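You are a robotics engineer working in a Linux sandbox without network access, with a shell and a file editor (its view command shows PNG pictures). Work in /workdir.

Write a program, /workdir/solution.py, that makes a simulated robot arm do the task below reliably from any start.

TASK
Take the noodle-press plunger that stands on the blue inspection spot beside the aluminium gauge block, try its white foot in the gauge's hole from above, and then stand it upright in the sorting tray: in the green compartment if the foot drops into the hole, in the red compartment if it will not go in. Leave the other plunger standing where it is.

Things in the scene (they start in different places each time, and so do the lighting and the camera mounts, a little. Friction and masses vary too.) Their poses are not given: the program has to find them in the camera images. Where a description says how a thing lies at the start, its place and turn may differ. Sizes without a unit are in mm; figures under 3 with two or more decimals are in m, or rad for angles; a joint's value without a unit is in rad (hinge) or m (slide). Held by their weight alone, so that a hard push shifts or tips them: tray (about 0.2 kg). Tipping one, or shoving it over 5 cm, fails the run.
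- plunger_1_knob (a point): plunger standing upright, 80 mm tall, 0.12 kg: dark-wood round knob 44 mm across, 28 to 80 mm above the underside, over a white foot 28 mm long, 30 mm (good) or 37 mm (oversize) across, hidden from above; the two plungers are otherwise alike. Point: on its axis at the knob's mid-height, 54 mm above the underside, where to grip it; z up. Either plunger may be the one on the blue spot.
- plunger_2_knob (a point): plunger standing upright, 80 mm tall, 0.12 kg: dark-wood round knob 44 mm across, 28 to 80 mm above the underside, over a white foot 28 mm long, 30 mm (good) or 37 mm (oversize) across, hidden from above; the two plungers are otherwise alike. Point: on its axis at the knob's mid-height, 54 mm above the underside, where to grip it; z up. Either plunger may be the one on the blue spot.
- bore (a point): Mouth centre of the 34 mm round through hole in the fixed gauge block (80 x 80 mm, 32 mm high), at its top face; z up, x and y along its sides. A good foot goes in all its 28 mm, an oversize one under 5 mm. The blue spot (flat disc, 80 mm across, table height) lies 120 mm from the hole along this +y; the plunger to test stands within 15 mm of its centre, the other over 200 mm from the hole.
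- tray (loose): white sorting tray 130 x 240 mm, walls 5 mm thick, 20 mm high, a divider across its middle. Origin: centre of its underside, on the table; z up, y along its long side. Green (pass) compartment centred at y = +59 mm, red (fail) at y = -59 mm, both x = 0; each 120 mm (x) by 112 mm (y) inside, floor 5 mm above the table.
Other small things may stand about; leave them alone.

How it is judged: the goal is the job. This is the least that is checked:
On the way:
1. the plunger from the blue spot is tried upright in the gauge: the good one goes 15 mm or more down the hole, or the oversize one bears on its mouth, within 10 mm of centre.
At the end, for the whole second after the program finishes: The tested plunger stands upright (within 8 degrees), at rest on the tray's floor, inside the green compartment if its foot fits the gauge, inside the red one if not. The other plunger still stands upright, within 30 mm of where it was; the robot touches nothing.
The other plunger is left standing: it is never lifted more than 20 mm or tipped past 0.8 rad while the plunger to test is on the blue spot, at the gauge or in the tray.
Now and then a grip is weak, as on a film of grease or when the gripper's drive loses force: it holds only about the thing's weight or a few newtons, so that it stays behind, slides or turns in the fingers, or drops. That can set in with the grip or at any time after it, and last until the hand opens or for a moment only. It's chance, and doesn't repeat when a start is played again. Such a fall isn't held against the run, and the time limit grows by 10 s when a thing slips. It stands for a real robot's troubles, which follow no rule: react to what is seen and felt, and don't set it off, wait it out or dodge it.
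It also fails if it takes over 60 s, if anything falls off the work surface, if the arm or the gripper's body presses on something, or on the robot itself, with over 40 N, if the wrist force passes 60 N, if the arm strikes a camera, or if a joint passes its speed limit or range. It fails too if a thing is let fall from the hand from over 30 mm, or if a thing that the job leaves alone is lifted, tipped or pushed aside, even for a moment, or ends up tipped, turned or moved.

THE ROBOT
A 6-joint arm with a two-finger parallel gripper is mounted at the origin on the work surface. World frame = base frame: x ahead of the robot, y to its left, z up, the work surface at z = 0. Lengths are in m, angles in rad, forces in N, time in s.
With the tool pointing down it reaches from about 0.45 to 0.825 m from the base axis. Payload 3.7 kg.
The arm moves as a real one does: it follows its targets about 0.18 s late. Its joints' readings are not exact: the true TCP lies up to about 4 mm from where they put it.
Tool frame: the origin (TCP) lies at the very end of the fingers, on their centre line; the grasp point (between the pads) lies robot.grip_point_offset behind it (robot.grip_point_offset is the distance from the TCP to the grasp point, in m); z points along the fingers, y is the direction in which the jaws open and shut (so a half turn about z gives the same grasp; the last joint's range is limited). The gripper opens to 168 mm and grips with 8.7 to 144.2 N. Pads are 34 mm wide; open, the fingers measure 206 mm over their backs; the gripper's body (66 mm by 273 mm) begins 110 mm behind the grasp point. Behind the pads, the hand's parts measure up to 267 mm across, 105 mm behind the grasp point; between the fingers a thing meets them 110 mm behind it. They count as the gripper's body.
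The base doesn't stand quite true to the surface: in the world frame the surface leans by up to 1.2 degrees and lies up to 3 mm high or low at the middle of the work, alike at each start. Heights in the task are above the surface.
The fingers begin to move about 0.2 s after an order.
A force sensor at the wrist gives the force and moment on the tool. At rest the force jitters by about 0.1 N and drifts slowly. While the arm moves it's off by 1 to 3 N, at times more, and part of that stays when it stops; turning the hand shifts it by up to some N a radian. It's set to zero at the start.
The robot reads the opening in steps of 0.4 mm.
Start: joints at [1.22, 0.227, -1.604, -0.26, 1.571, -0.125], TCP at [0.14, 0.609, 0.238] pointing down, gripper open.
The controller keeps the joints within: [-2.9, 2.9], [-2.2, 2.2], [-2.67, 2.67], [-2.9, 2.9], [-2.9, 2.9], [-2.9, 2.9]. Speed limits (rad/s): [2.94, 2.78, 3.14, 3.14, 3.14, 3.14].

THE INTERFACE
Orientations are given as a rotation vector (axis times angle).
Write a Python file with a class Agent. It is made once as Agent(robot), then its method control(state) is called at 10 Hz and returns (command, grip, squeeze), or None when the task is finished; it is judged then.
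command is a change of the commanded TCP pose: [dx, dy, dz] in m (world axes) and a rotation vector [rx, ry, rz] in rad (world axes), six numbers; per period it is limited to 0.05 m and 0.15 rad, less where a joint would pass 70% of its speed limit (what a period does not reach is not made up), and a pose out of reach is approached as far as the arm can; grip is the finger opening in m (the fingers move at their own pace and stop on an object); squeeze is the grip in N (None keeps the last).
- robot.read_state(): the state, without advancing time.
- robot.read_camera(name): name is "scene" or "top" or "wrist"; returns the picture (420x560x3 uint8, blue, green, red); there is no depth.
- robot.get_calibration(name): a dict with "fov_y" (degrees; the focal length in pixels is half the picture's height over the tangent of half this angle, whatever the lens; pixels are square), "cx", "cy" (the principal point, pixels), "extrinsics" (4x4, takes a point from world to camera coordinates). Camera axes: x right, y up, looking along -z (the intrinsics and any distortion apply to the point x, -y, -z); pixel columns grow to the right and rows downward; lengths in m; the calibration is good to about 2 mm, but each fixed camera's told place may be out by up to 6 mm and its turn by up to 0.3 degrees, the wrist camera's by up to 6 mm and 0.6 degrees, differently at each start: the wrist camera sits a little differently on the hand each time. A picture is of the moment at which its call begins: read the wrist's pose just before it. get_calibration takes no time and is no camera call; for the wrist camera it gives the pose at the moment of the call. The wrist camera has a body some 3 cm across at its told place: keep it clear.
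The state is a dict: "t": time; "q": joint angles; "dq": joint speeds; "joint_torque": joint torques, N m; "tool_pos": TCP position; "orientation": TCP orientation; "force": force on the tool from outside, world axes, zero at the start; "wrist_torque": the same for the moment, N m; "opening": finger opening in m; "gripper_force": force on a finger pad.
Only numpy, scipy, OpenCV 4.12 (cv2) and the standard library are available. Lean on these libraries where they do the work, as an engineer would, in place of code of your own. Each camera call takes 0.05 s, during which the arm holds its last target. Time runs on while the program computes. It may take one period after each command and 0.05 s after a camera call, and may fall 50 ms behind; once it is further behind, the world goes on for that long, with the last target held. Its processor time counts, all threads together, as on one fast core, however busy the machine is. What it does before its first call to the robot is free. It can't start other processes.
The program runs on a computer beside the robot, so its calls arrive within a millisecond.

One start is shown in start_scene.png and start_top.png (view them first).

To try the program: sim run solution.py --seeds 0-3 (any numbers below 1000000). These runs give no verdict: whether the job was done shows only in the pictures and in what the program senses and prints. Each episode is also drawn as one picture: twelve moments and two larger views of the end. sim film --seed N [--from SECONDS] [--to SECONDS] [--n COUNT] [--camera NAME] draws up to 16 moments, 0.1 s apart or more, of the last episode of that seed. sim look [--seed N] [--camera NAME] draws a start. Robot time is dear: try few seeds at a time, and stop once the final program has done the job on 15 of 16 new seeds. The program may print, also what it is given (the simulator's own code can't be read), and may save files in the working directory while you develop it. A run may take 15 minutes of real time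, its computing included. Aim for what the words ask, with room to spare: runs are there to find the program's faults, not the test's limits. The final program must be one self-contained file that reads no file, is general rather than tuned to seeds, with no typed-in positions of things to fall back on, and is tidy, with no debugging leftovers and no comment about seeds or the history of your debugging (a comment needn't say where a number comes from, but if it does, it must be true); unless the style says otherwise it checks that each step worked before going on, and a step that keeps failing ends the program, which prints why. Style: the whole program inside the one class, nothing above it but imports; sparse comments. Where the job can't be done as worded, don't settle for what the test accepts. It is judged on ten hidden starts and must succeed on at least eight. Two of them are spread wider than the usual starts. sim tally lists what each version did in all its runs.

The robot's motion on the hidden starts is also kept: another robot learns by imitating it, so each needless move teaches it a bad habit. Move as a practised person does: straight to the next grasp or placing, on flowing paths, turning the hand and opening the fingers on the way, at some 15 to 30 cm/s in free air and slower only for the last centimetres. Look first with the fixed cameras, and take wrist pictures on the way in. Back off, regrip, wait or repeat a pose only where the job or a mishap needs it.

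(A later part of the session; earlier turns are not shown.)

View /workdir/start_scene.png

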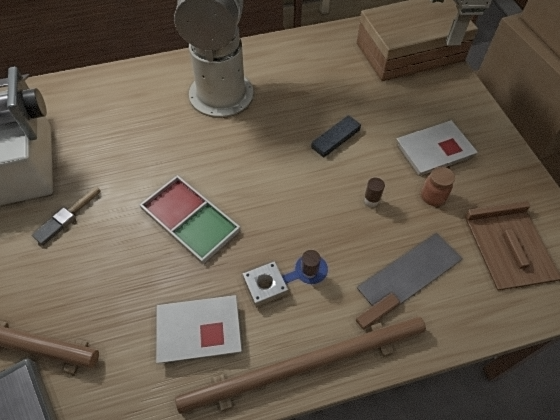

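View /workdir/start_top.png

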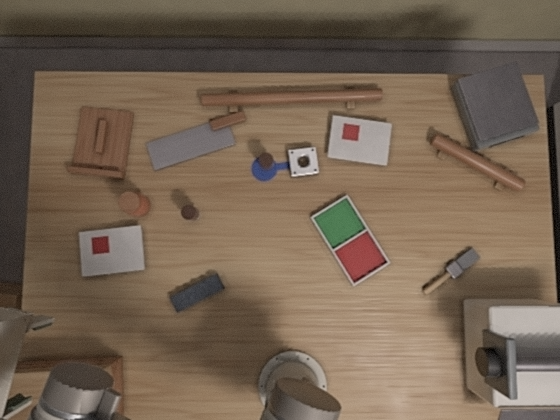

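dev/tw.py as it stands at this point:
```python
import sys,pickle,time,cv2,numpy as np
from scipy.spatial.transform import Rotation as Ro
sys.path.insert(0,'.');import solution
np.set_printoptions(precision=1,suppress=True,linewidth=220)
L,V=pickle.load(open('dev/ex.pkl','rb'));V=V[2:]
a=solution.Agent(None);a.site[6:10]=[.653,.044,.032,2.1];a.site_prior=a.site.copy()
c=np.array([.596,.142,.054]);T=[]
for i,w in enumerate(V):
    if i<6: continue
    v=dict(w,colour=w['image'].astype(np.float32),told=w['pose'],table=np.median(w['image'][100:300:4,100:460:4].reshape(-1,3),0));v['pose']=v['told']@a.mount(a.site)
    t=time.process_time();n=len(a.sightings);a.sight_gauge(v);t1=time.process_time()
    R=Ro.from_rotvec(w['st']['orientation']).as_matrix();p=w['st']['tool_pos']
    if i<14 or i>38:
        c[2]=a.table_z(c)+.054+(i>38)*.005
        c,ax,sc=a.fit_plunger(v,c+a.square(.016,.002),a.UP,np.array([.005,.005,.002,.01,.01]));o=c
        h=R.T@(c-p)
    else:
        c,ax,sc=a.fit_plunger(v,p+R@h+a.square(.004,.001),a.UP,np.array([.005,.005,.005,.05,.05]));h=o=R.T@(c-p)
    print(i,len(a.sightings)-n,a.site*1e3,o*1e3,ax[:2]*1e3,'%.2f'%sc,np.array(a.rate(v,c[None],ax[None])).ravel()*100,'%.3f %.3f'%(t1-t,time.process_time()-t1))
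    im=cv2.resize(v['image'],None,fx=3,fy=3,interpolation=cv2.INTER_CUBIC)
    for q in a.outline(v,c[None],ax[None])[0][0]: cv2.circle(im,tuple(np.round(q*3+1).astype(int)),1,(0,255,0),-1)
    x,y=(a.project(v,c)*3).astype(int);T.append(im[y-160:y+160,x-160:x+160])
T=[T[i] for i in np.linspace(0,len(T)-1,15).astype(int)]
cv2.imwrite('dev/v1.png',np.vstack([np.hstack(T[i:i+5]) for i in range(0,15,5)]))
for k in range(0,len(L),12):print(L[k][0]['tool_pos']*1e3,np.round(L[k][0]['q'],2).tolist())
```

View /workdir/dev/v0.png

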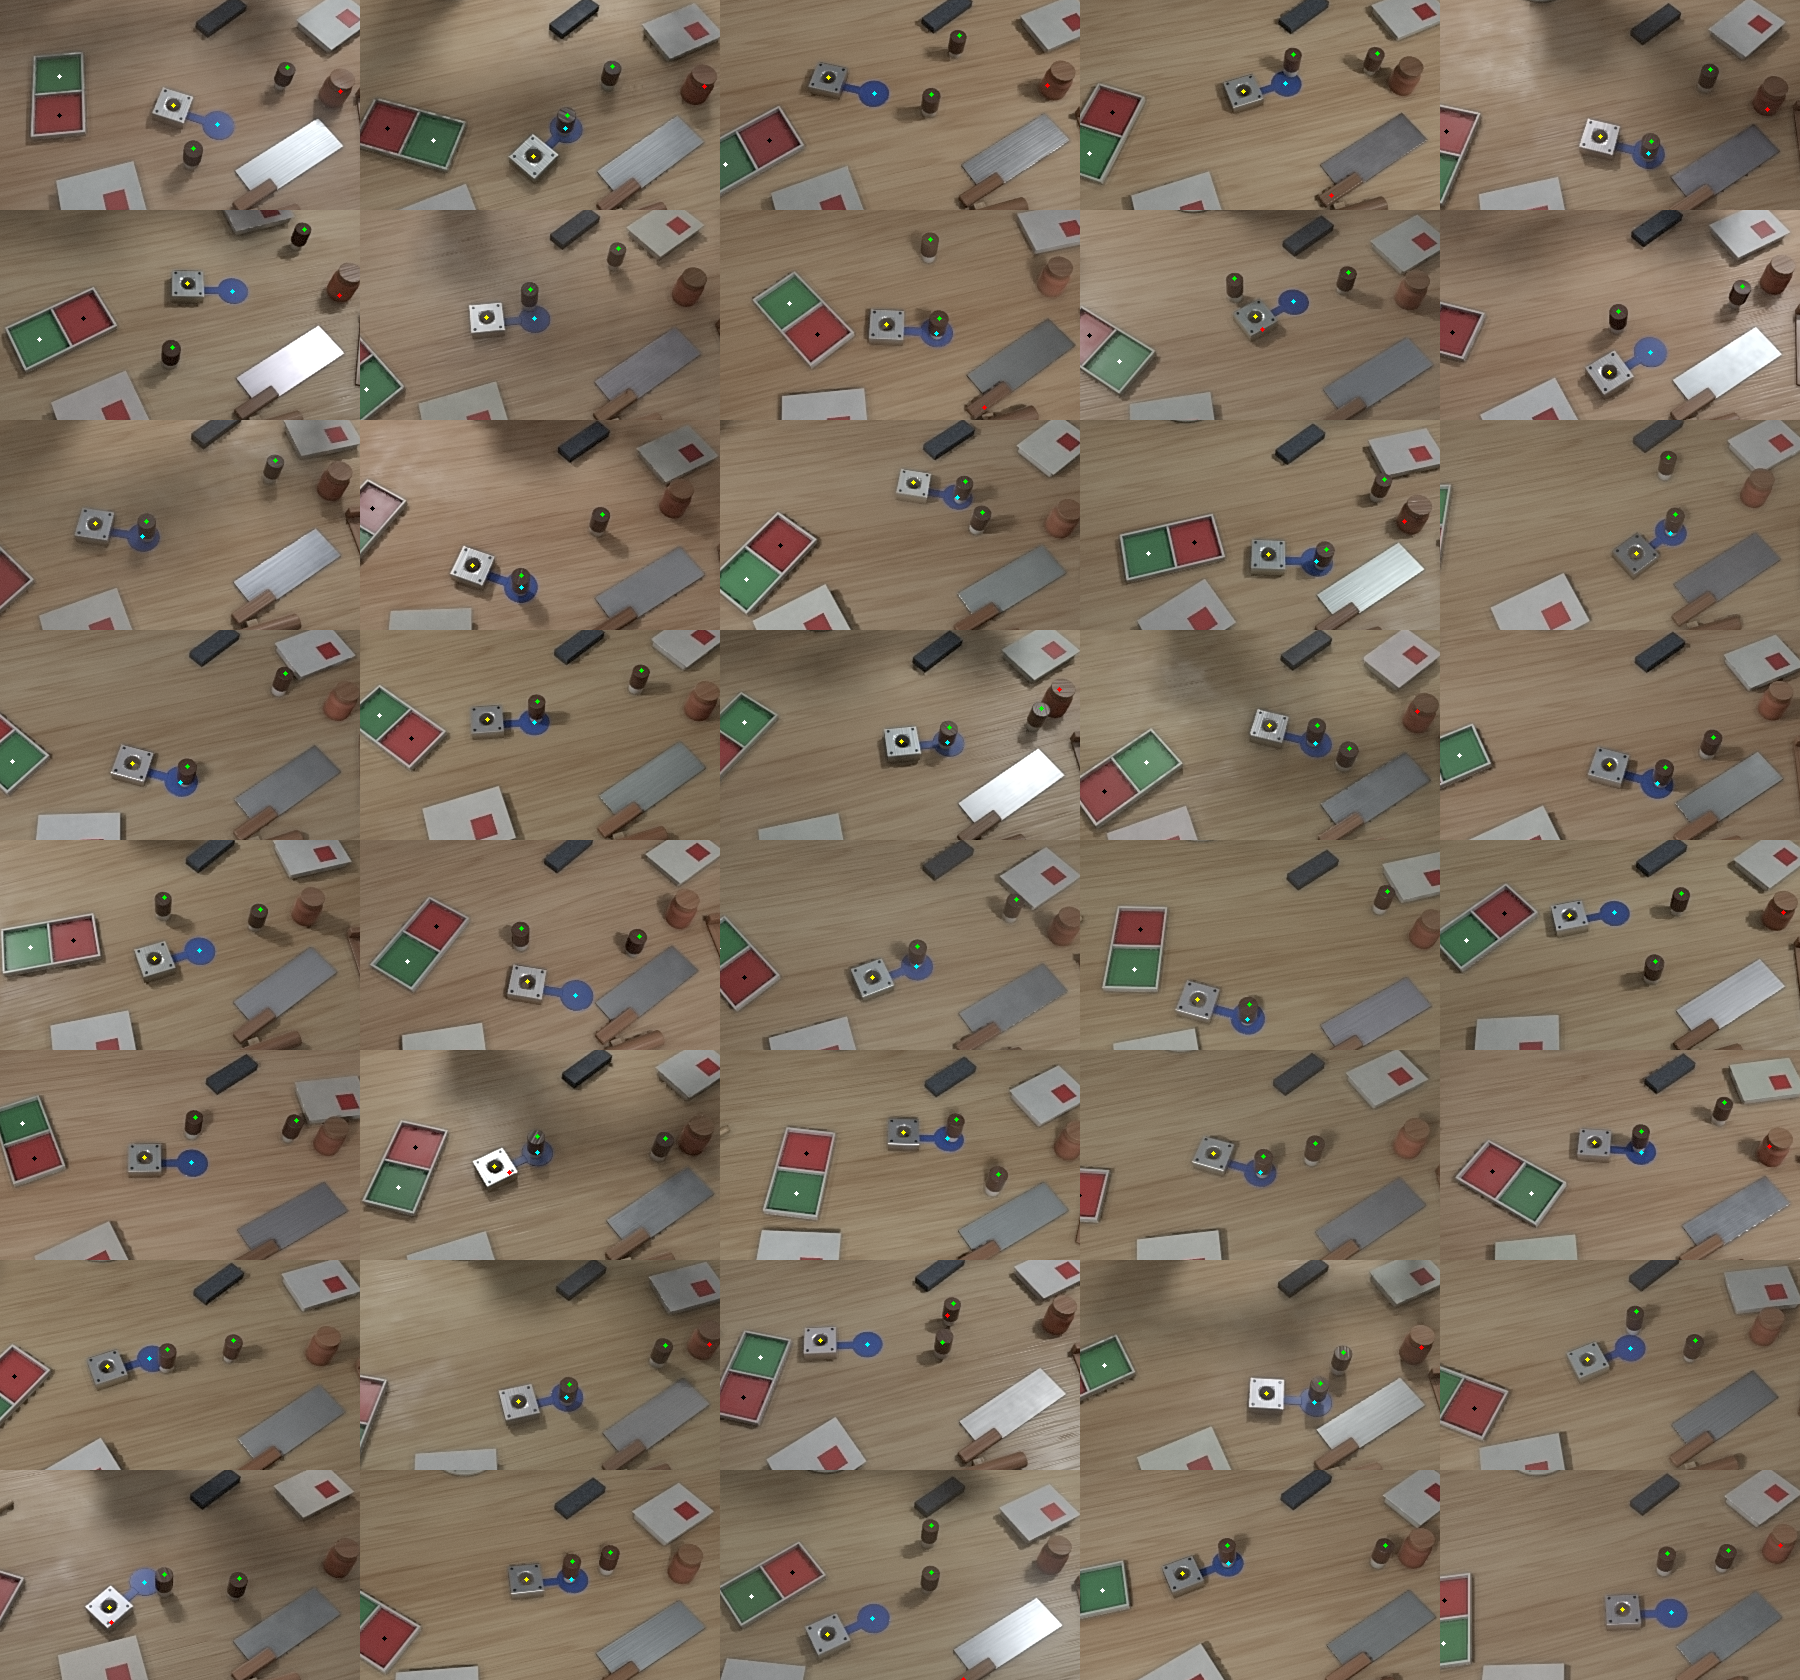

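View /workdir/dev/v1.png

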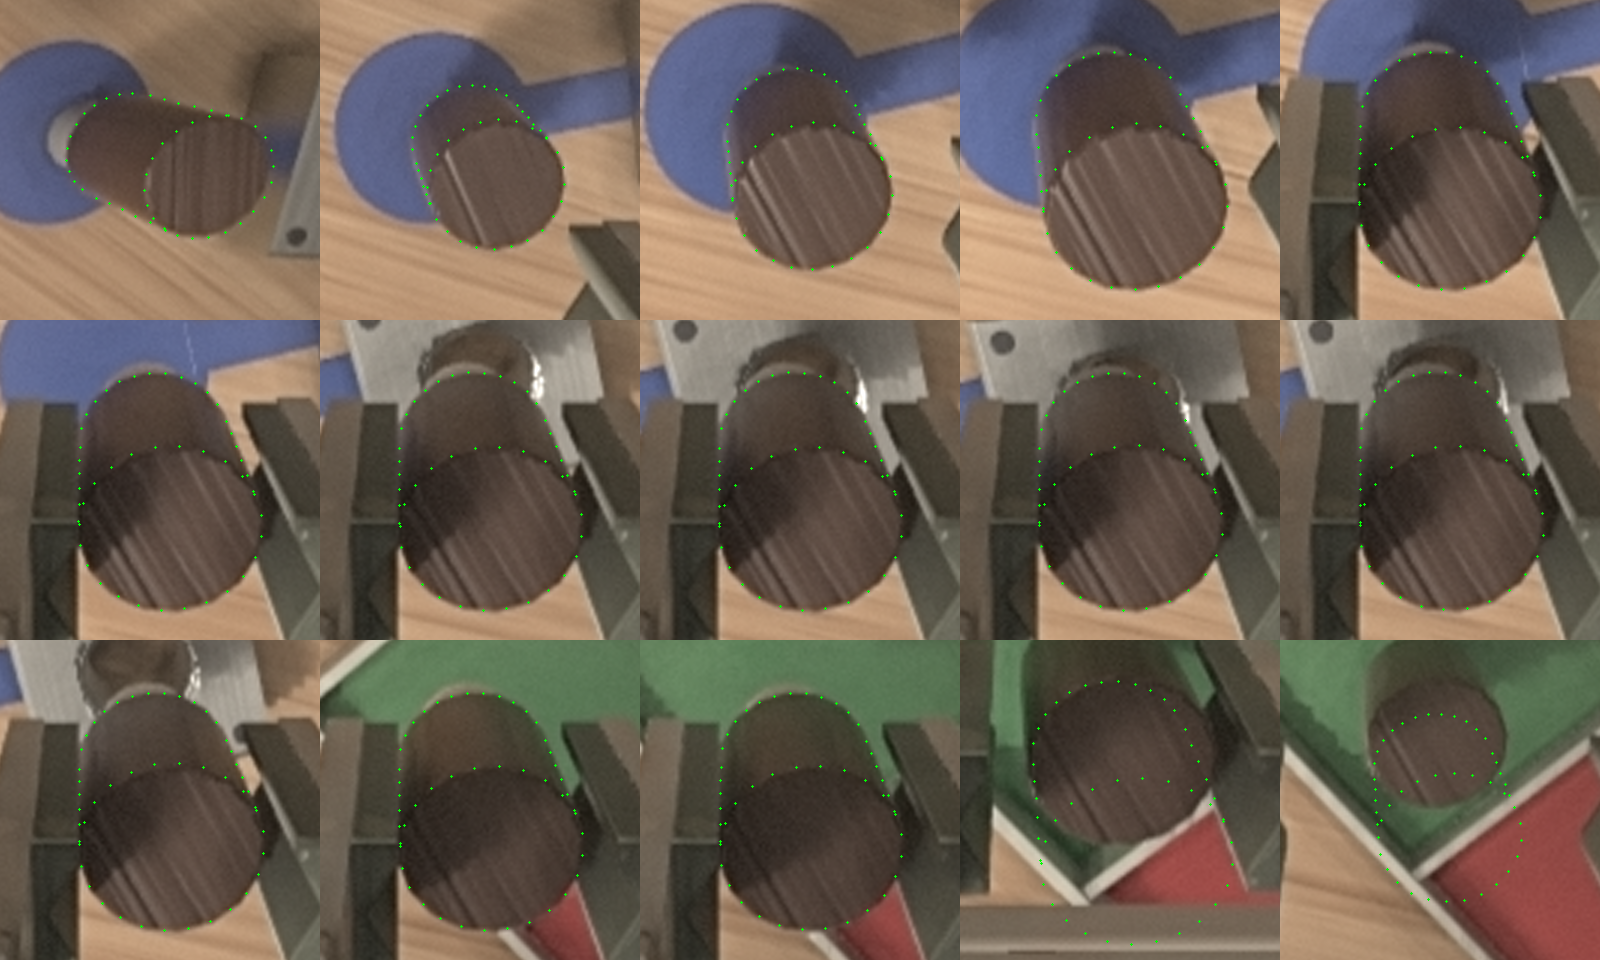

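```bash
cd /workdir; cat > dev/tk.py <<'E'
exec(open('dev/tw.py').read().split("c=np.array([.596")[0])
from scipy.optimize import least_squares
Vs=[]
for i in range(6,19):
    w=V[i];v=dict(w,colour=w['image'].astype(np.float32),told=w['pose'],table=np.median(w['image'][100:300:4,100:460:4].reshape(-1,3),0));v['pose']=v['told']@a.mount(a.site);a.sight_gauge(v);Vs.append(v)
Vs=Vs[:8];c=np.array([.593,.136,.049]);S=[]
for v in Vs:
    v['pose']=v['told']@a.mount(a.site)
    c1,ax,sc=a.fit_plunger(v,c+a.square(.006,.002),a.UP,np.array([.005,.005,.005,.01,.01]))
    (px,),(n,)=a.outline(v,c1[None],ax[None]);off=np.arange(-3.5,3.6,.25)
    pr=a.sample(v['colour'],px[:,None]+n[:,None]*off[:,None]);st=a.contrast(pr[:,4:],pr[:,:-4]);wh=(off[4:]+off[:-4])/2
    S.append((px+n*wh[np.argmax(st*np.exp(-wh**2/10),1)][:,None],n));print(c1*1e3)
def res(x):
    a.KNOB_R,a.KNOB_HALF=x[3:5]
    return np.concatenate([np.sum((a.outline(v,x[None,:3],a.unit(np.r_[x[5:7],1])[None])[0][0]-s)*n,1) for v,(s,n) in zip(Vs,S)])
s=least_squares(res,np.r_[c,.022,.026,0,0],loss='cauchy',f_scale=.4,x_scale=.01);print(np.round(s.x*1e3,2).tolist(),a.site*1e3,a.table_z(c));print(s.fun.reshape(8,48))
cv2.imwrite('dev/v1.png',np.hstack([cv2.resize(V[i]['image'][y:y+100,x:x+110],None,fx=8,fy=8,interpolation=cv2.INTER_CUBIC) for i,x,y in((8,120,205),(13,265,215))]))
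E
python3 dev/tk.py
```

View /workdir/dev/v1.png

```text
[597.7 130.   43.7]
[595.5 133.1  44.6]
[594.  134.3  44.4]
[593.2 134.9  44.5]
[592.8 134.8  44.1]
[592.5 134.7  44.7]
[592.7 134.8  46.4]
[592.6 134.8  46.3]
[595.81, 136.87, 53.68, 21.11, 25.26, -5.56, -9.44] [  -0.9   -2.1   -1.2    6.     6.2    2.5  651.9   42.3   30.6 2116.2   -2.2   15.6] 0.00020167582431764833
[[ 0.1  0.1  0.4  0.2  0.2  0.6  0.4  0.5  2.  -0.7 -0.5  0.   0.2 -0.1  0.3  0.  -0.1  0.4  0.1 -0.2  0.1  0.1 -0.1  0.1 -0.3 -0.3 -0.  -0.2 -0.2  0.1  0.1  0.2  0.2  0.   0.1 -0.1 -1.   0.2 -0.1  0.3  0.2 -0.4  0.9
   0.1  0.  -0.  -0.1  0.4]
 [-0.2 -0.2  0.1  0.1 -0.5 -0.1  0.   0.2  1.3 -0.8 -0.7 -0.1  0.2  0.4  0.8 -0.   0.9  0.4  0.  -0.4 -0.3 -0.6 -0.2 -0.2  0.8  0.8  0.6  1.1  0.4  0.2  0.2  0.2  0.6  0.4  0.8 -0.4 -0.7 -2.3 -1.8  1.4  0.4 -0.1 -0.2
   0.5  1.1  0.8  0.1  0.1]
 [-0.2  0.1 -0.4 -0.5 -0.2  0.2  0.1  0.4  0.8  1.9  0.5 -0.7 -0.4 -1.  -1.8  1.1  1.2 -0.2 -0.1  0.   0.2 -0.4  0.5 -0.5 -0.1  0.6 -0.1  0.3  0.5  0.8 -0.  -0.1  0.4  0.1  0.3  1.3 -0.7 -0.4  1.1  1.1 -0.2 -0.4 -0.2
  -0.2 -0.4 -0.6 -0.3 -0. ]
 [ 0.2 -0.3  0.2 -0.1 -0.   0.3  0.1  0.2  1.1 -1.1 -0.5  0.1 -0.6  0.2  0.2  0.4  0.6  1.   0.1 -0.3 -0.1  0.1 -0.3  0.2  0.5 -0.1 -0.1 -0.3  0.1 -0.1  0.4  0.4  0.4  0.4  0.1  0.1  0.   0.  -0.2 -0.2  0.3  0.1 -0.4
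  -0.1 -0.5 -0.2 -0.4  0.9]
 [-0.3 -0.1  0.2 -0.1 -0.3 -0.2 -0.2  0.4  0.8  0.7 -0.5 -0.9 -0.9 -0.4 -0.9 -0.5  1.4  0.6 -0.3 -0.1  0.1 -0.  -0.  -0.1 -0.1 -0.2  0.  -0.2 -0.  -0.3 -0.3 -0.  -0.   0.2  0.5 -0.2 -0.2  0.1  0.6  0.1 -0.4 -0.4 -0.2
   0.1 -0.6 -0.3 -0.   0.5]
 [-0.3  0.1 -0.1 -0.4 -0.1 -0.1 -0.2  0.3  0.5 -0.9 -0.8 -0.2 -0.7 -0.2 -0.9 -0.7  0.9  0.6 -0.   0.1  0.1  0.3 -0.3 -0.1 -0.   0.2 -0.1  0.1 -0.4  0.1 -0.4 -0.4 -0.4  0.4 -0.3 -0.2 -0.3  1.2 -1.1 -0.3  0.7 -0.3 -0.2
   0.1  0.2 -0.8 -0.5  0. ]
 [-0.  -0.   0.2 -0.3 -0.  -0.2 -0.4  0.5  0.6  0.8  0.4 -1.  -0.4  1.3 -1.  -1.3 -0.2  1.   0.1 -0.   0.4  0.1 -0.2  0.  -0.2  0.2 -0.1  0.2 -0.4 -0.1 -0.4 -0.1  0.2  0.2 -0.  -0.2  0.9  0.1 -0.2 -0.2  0.8 -0.5  0.1
  -0.3 -0.  -0.5  0.1  0.6]
 [-0.5  0.2 -0.  -0.3  0.2 -0.1 -0.2  0.6  0.5 -1.1  0.3 -1.1 -0.   0.  -1.  -1.3  0.8  1.   0.4  0.3  0.2  0.4  0.1  0.3 -0.3 -0.1 -0.4  0.3 -0.2 -0.7 -0.2  0.1 -0.1  0.1 -0.  -0.2  0.2  1.2 -0.3 -0.3  1.2 -0.6 -0.1
  -0.5  0.  -0.4 -0.1  0.7]]
```

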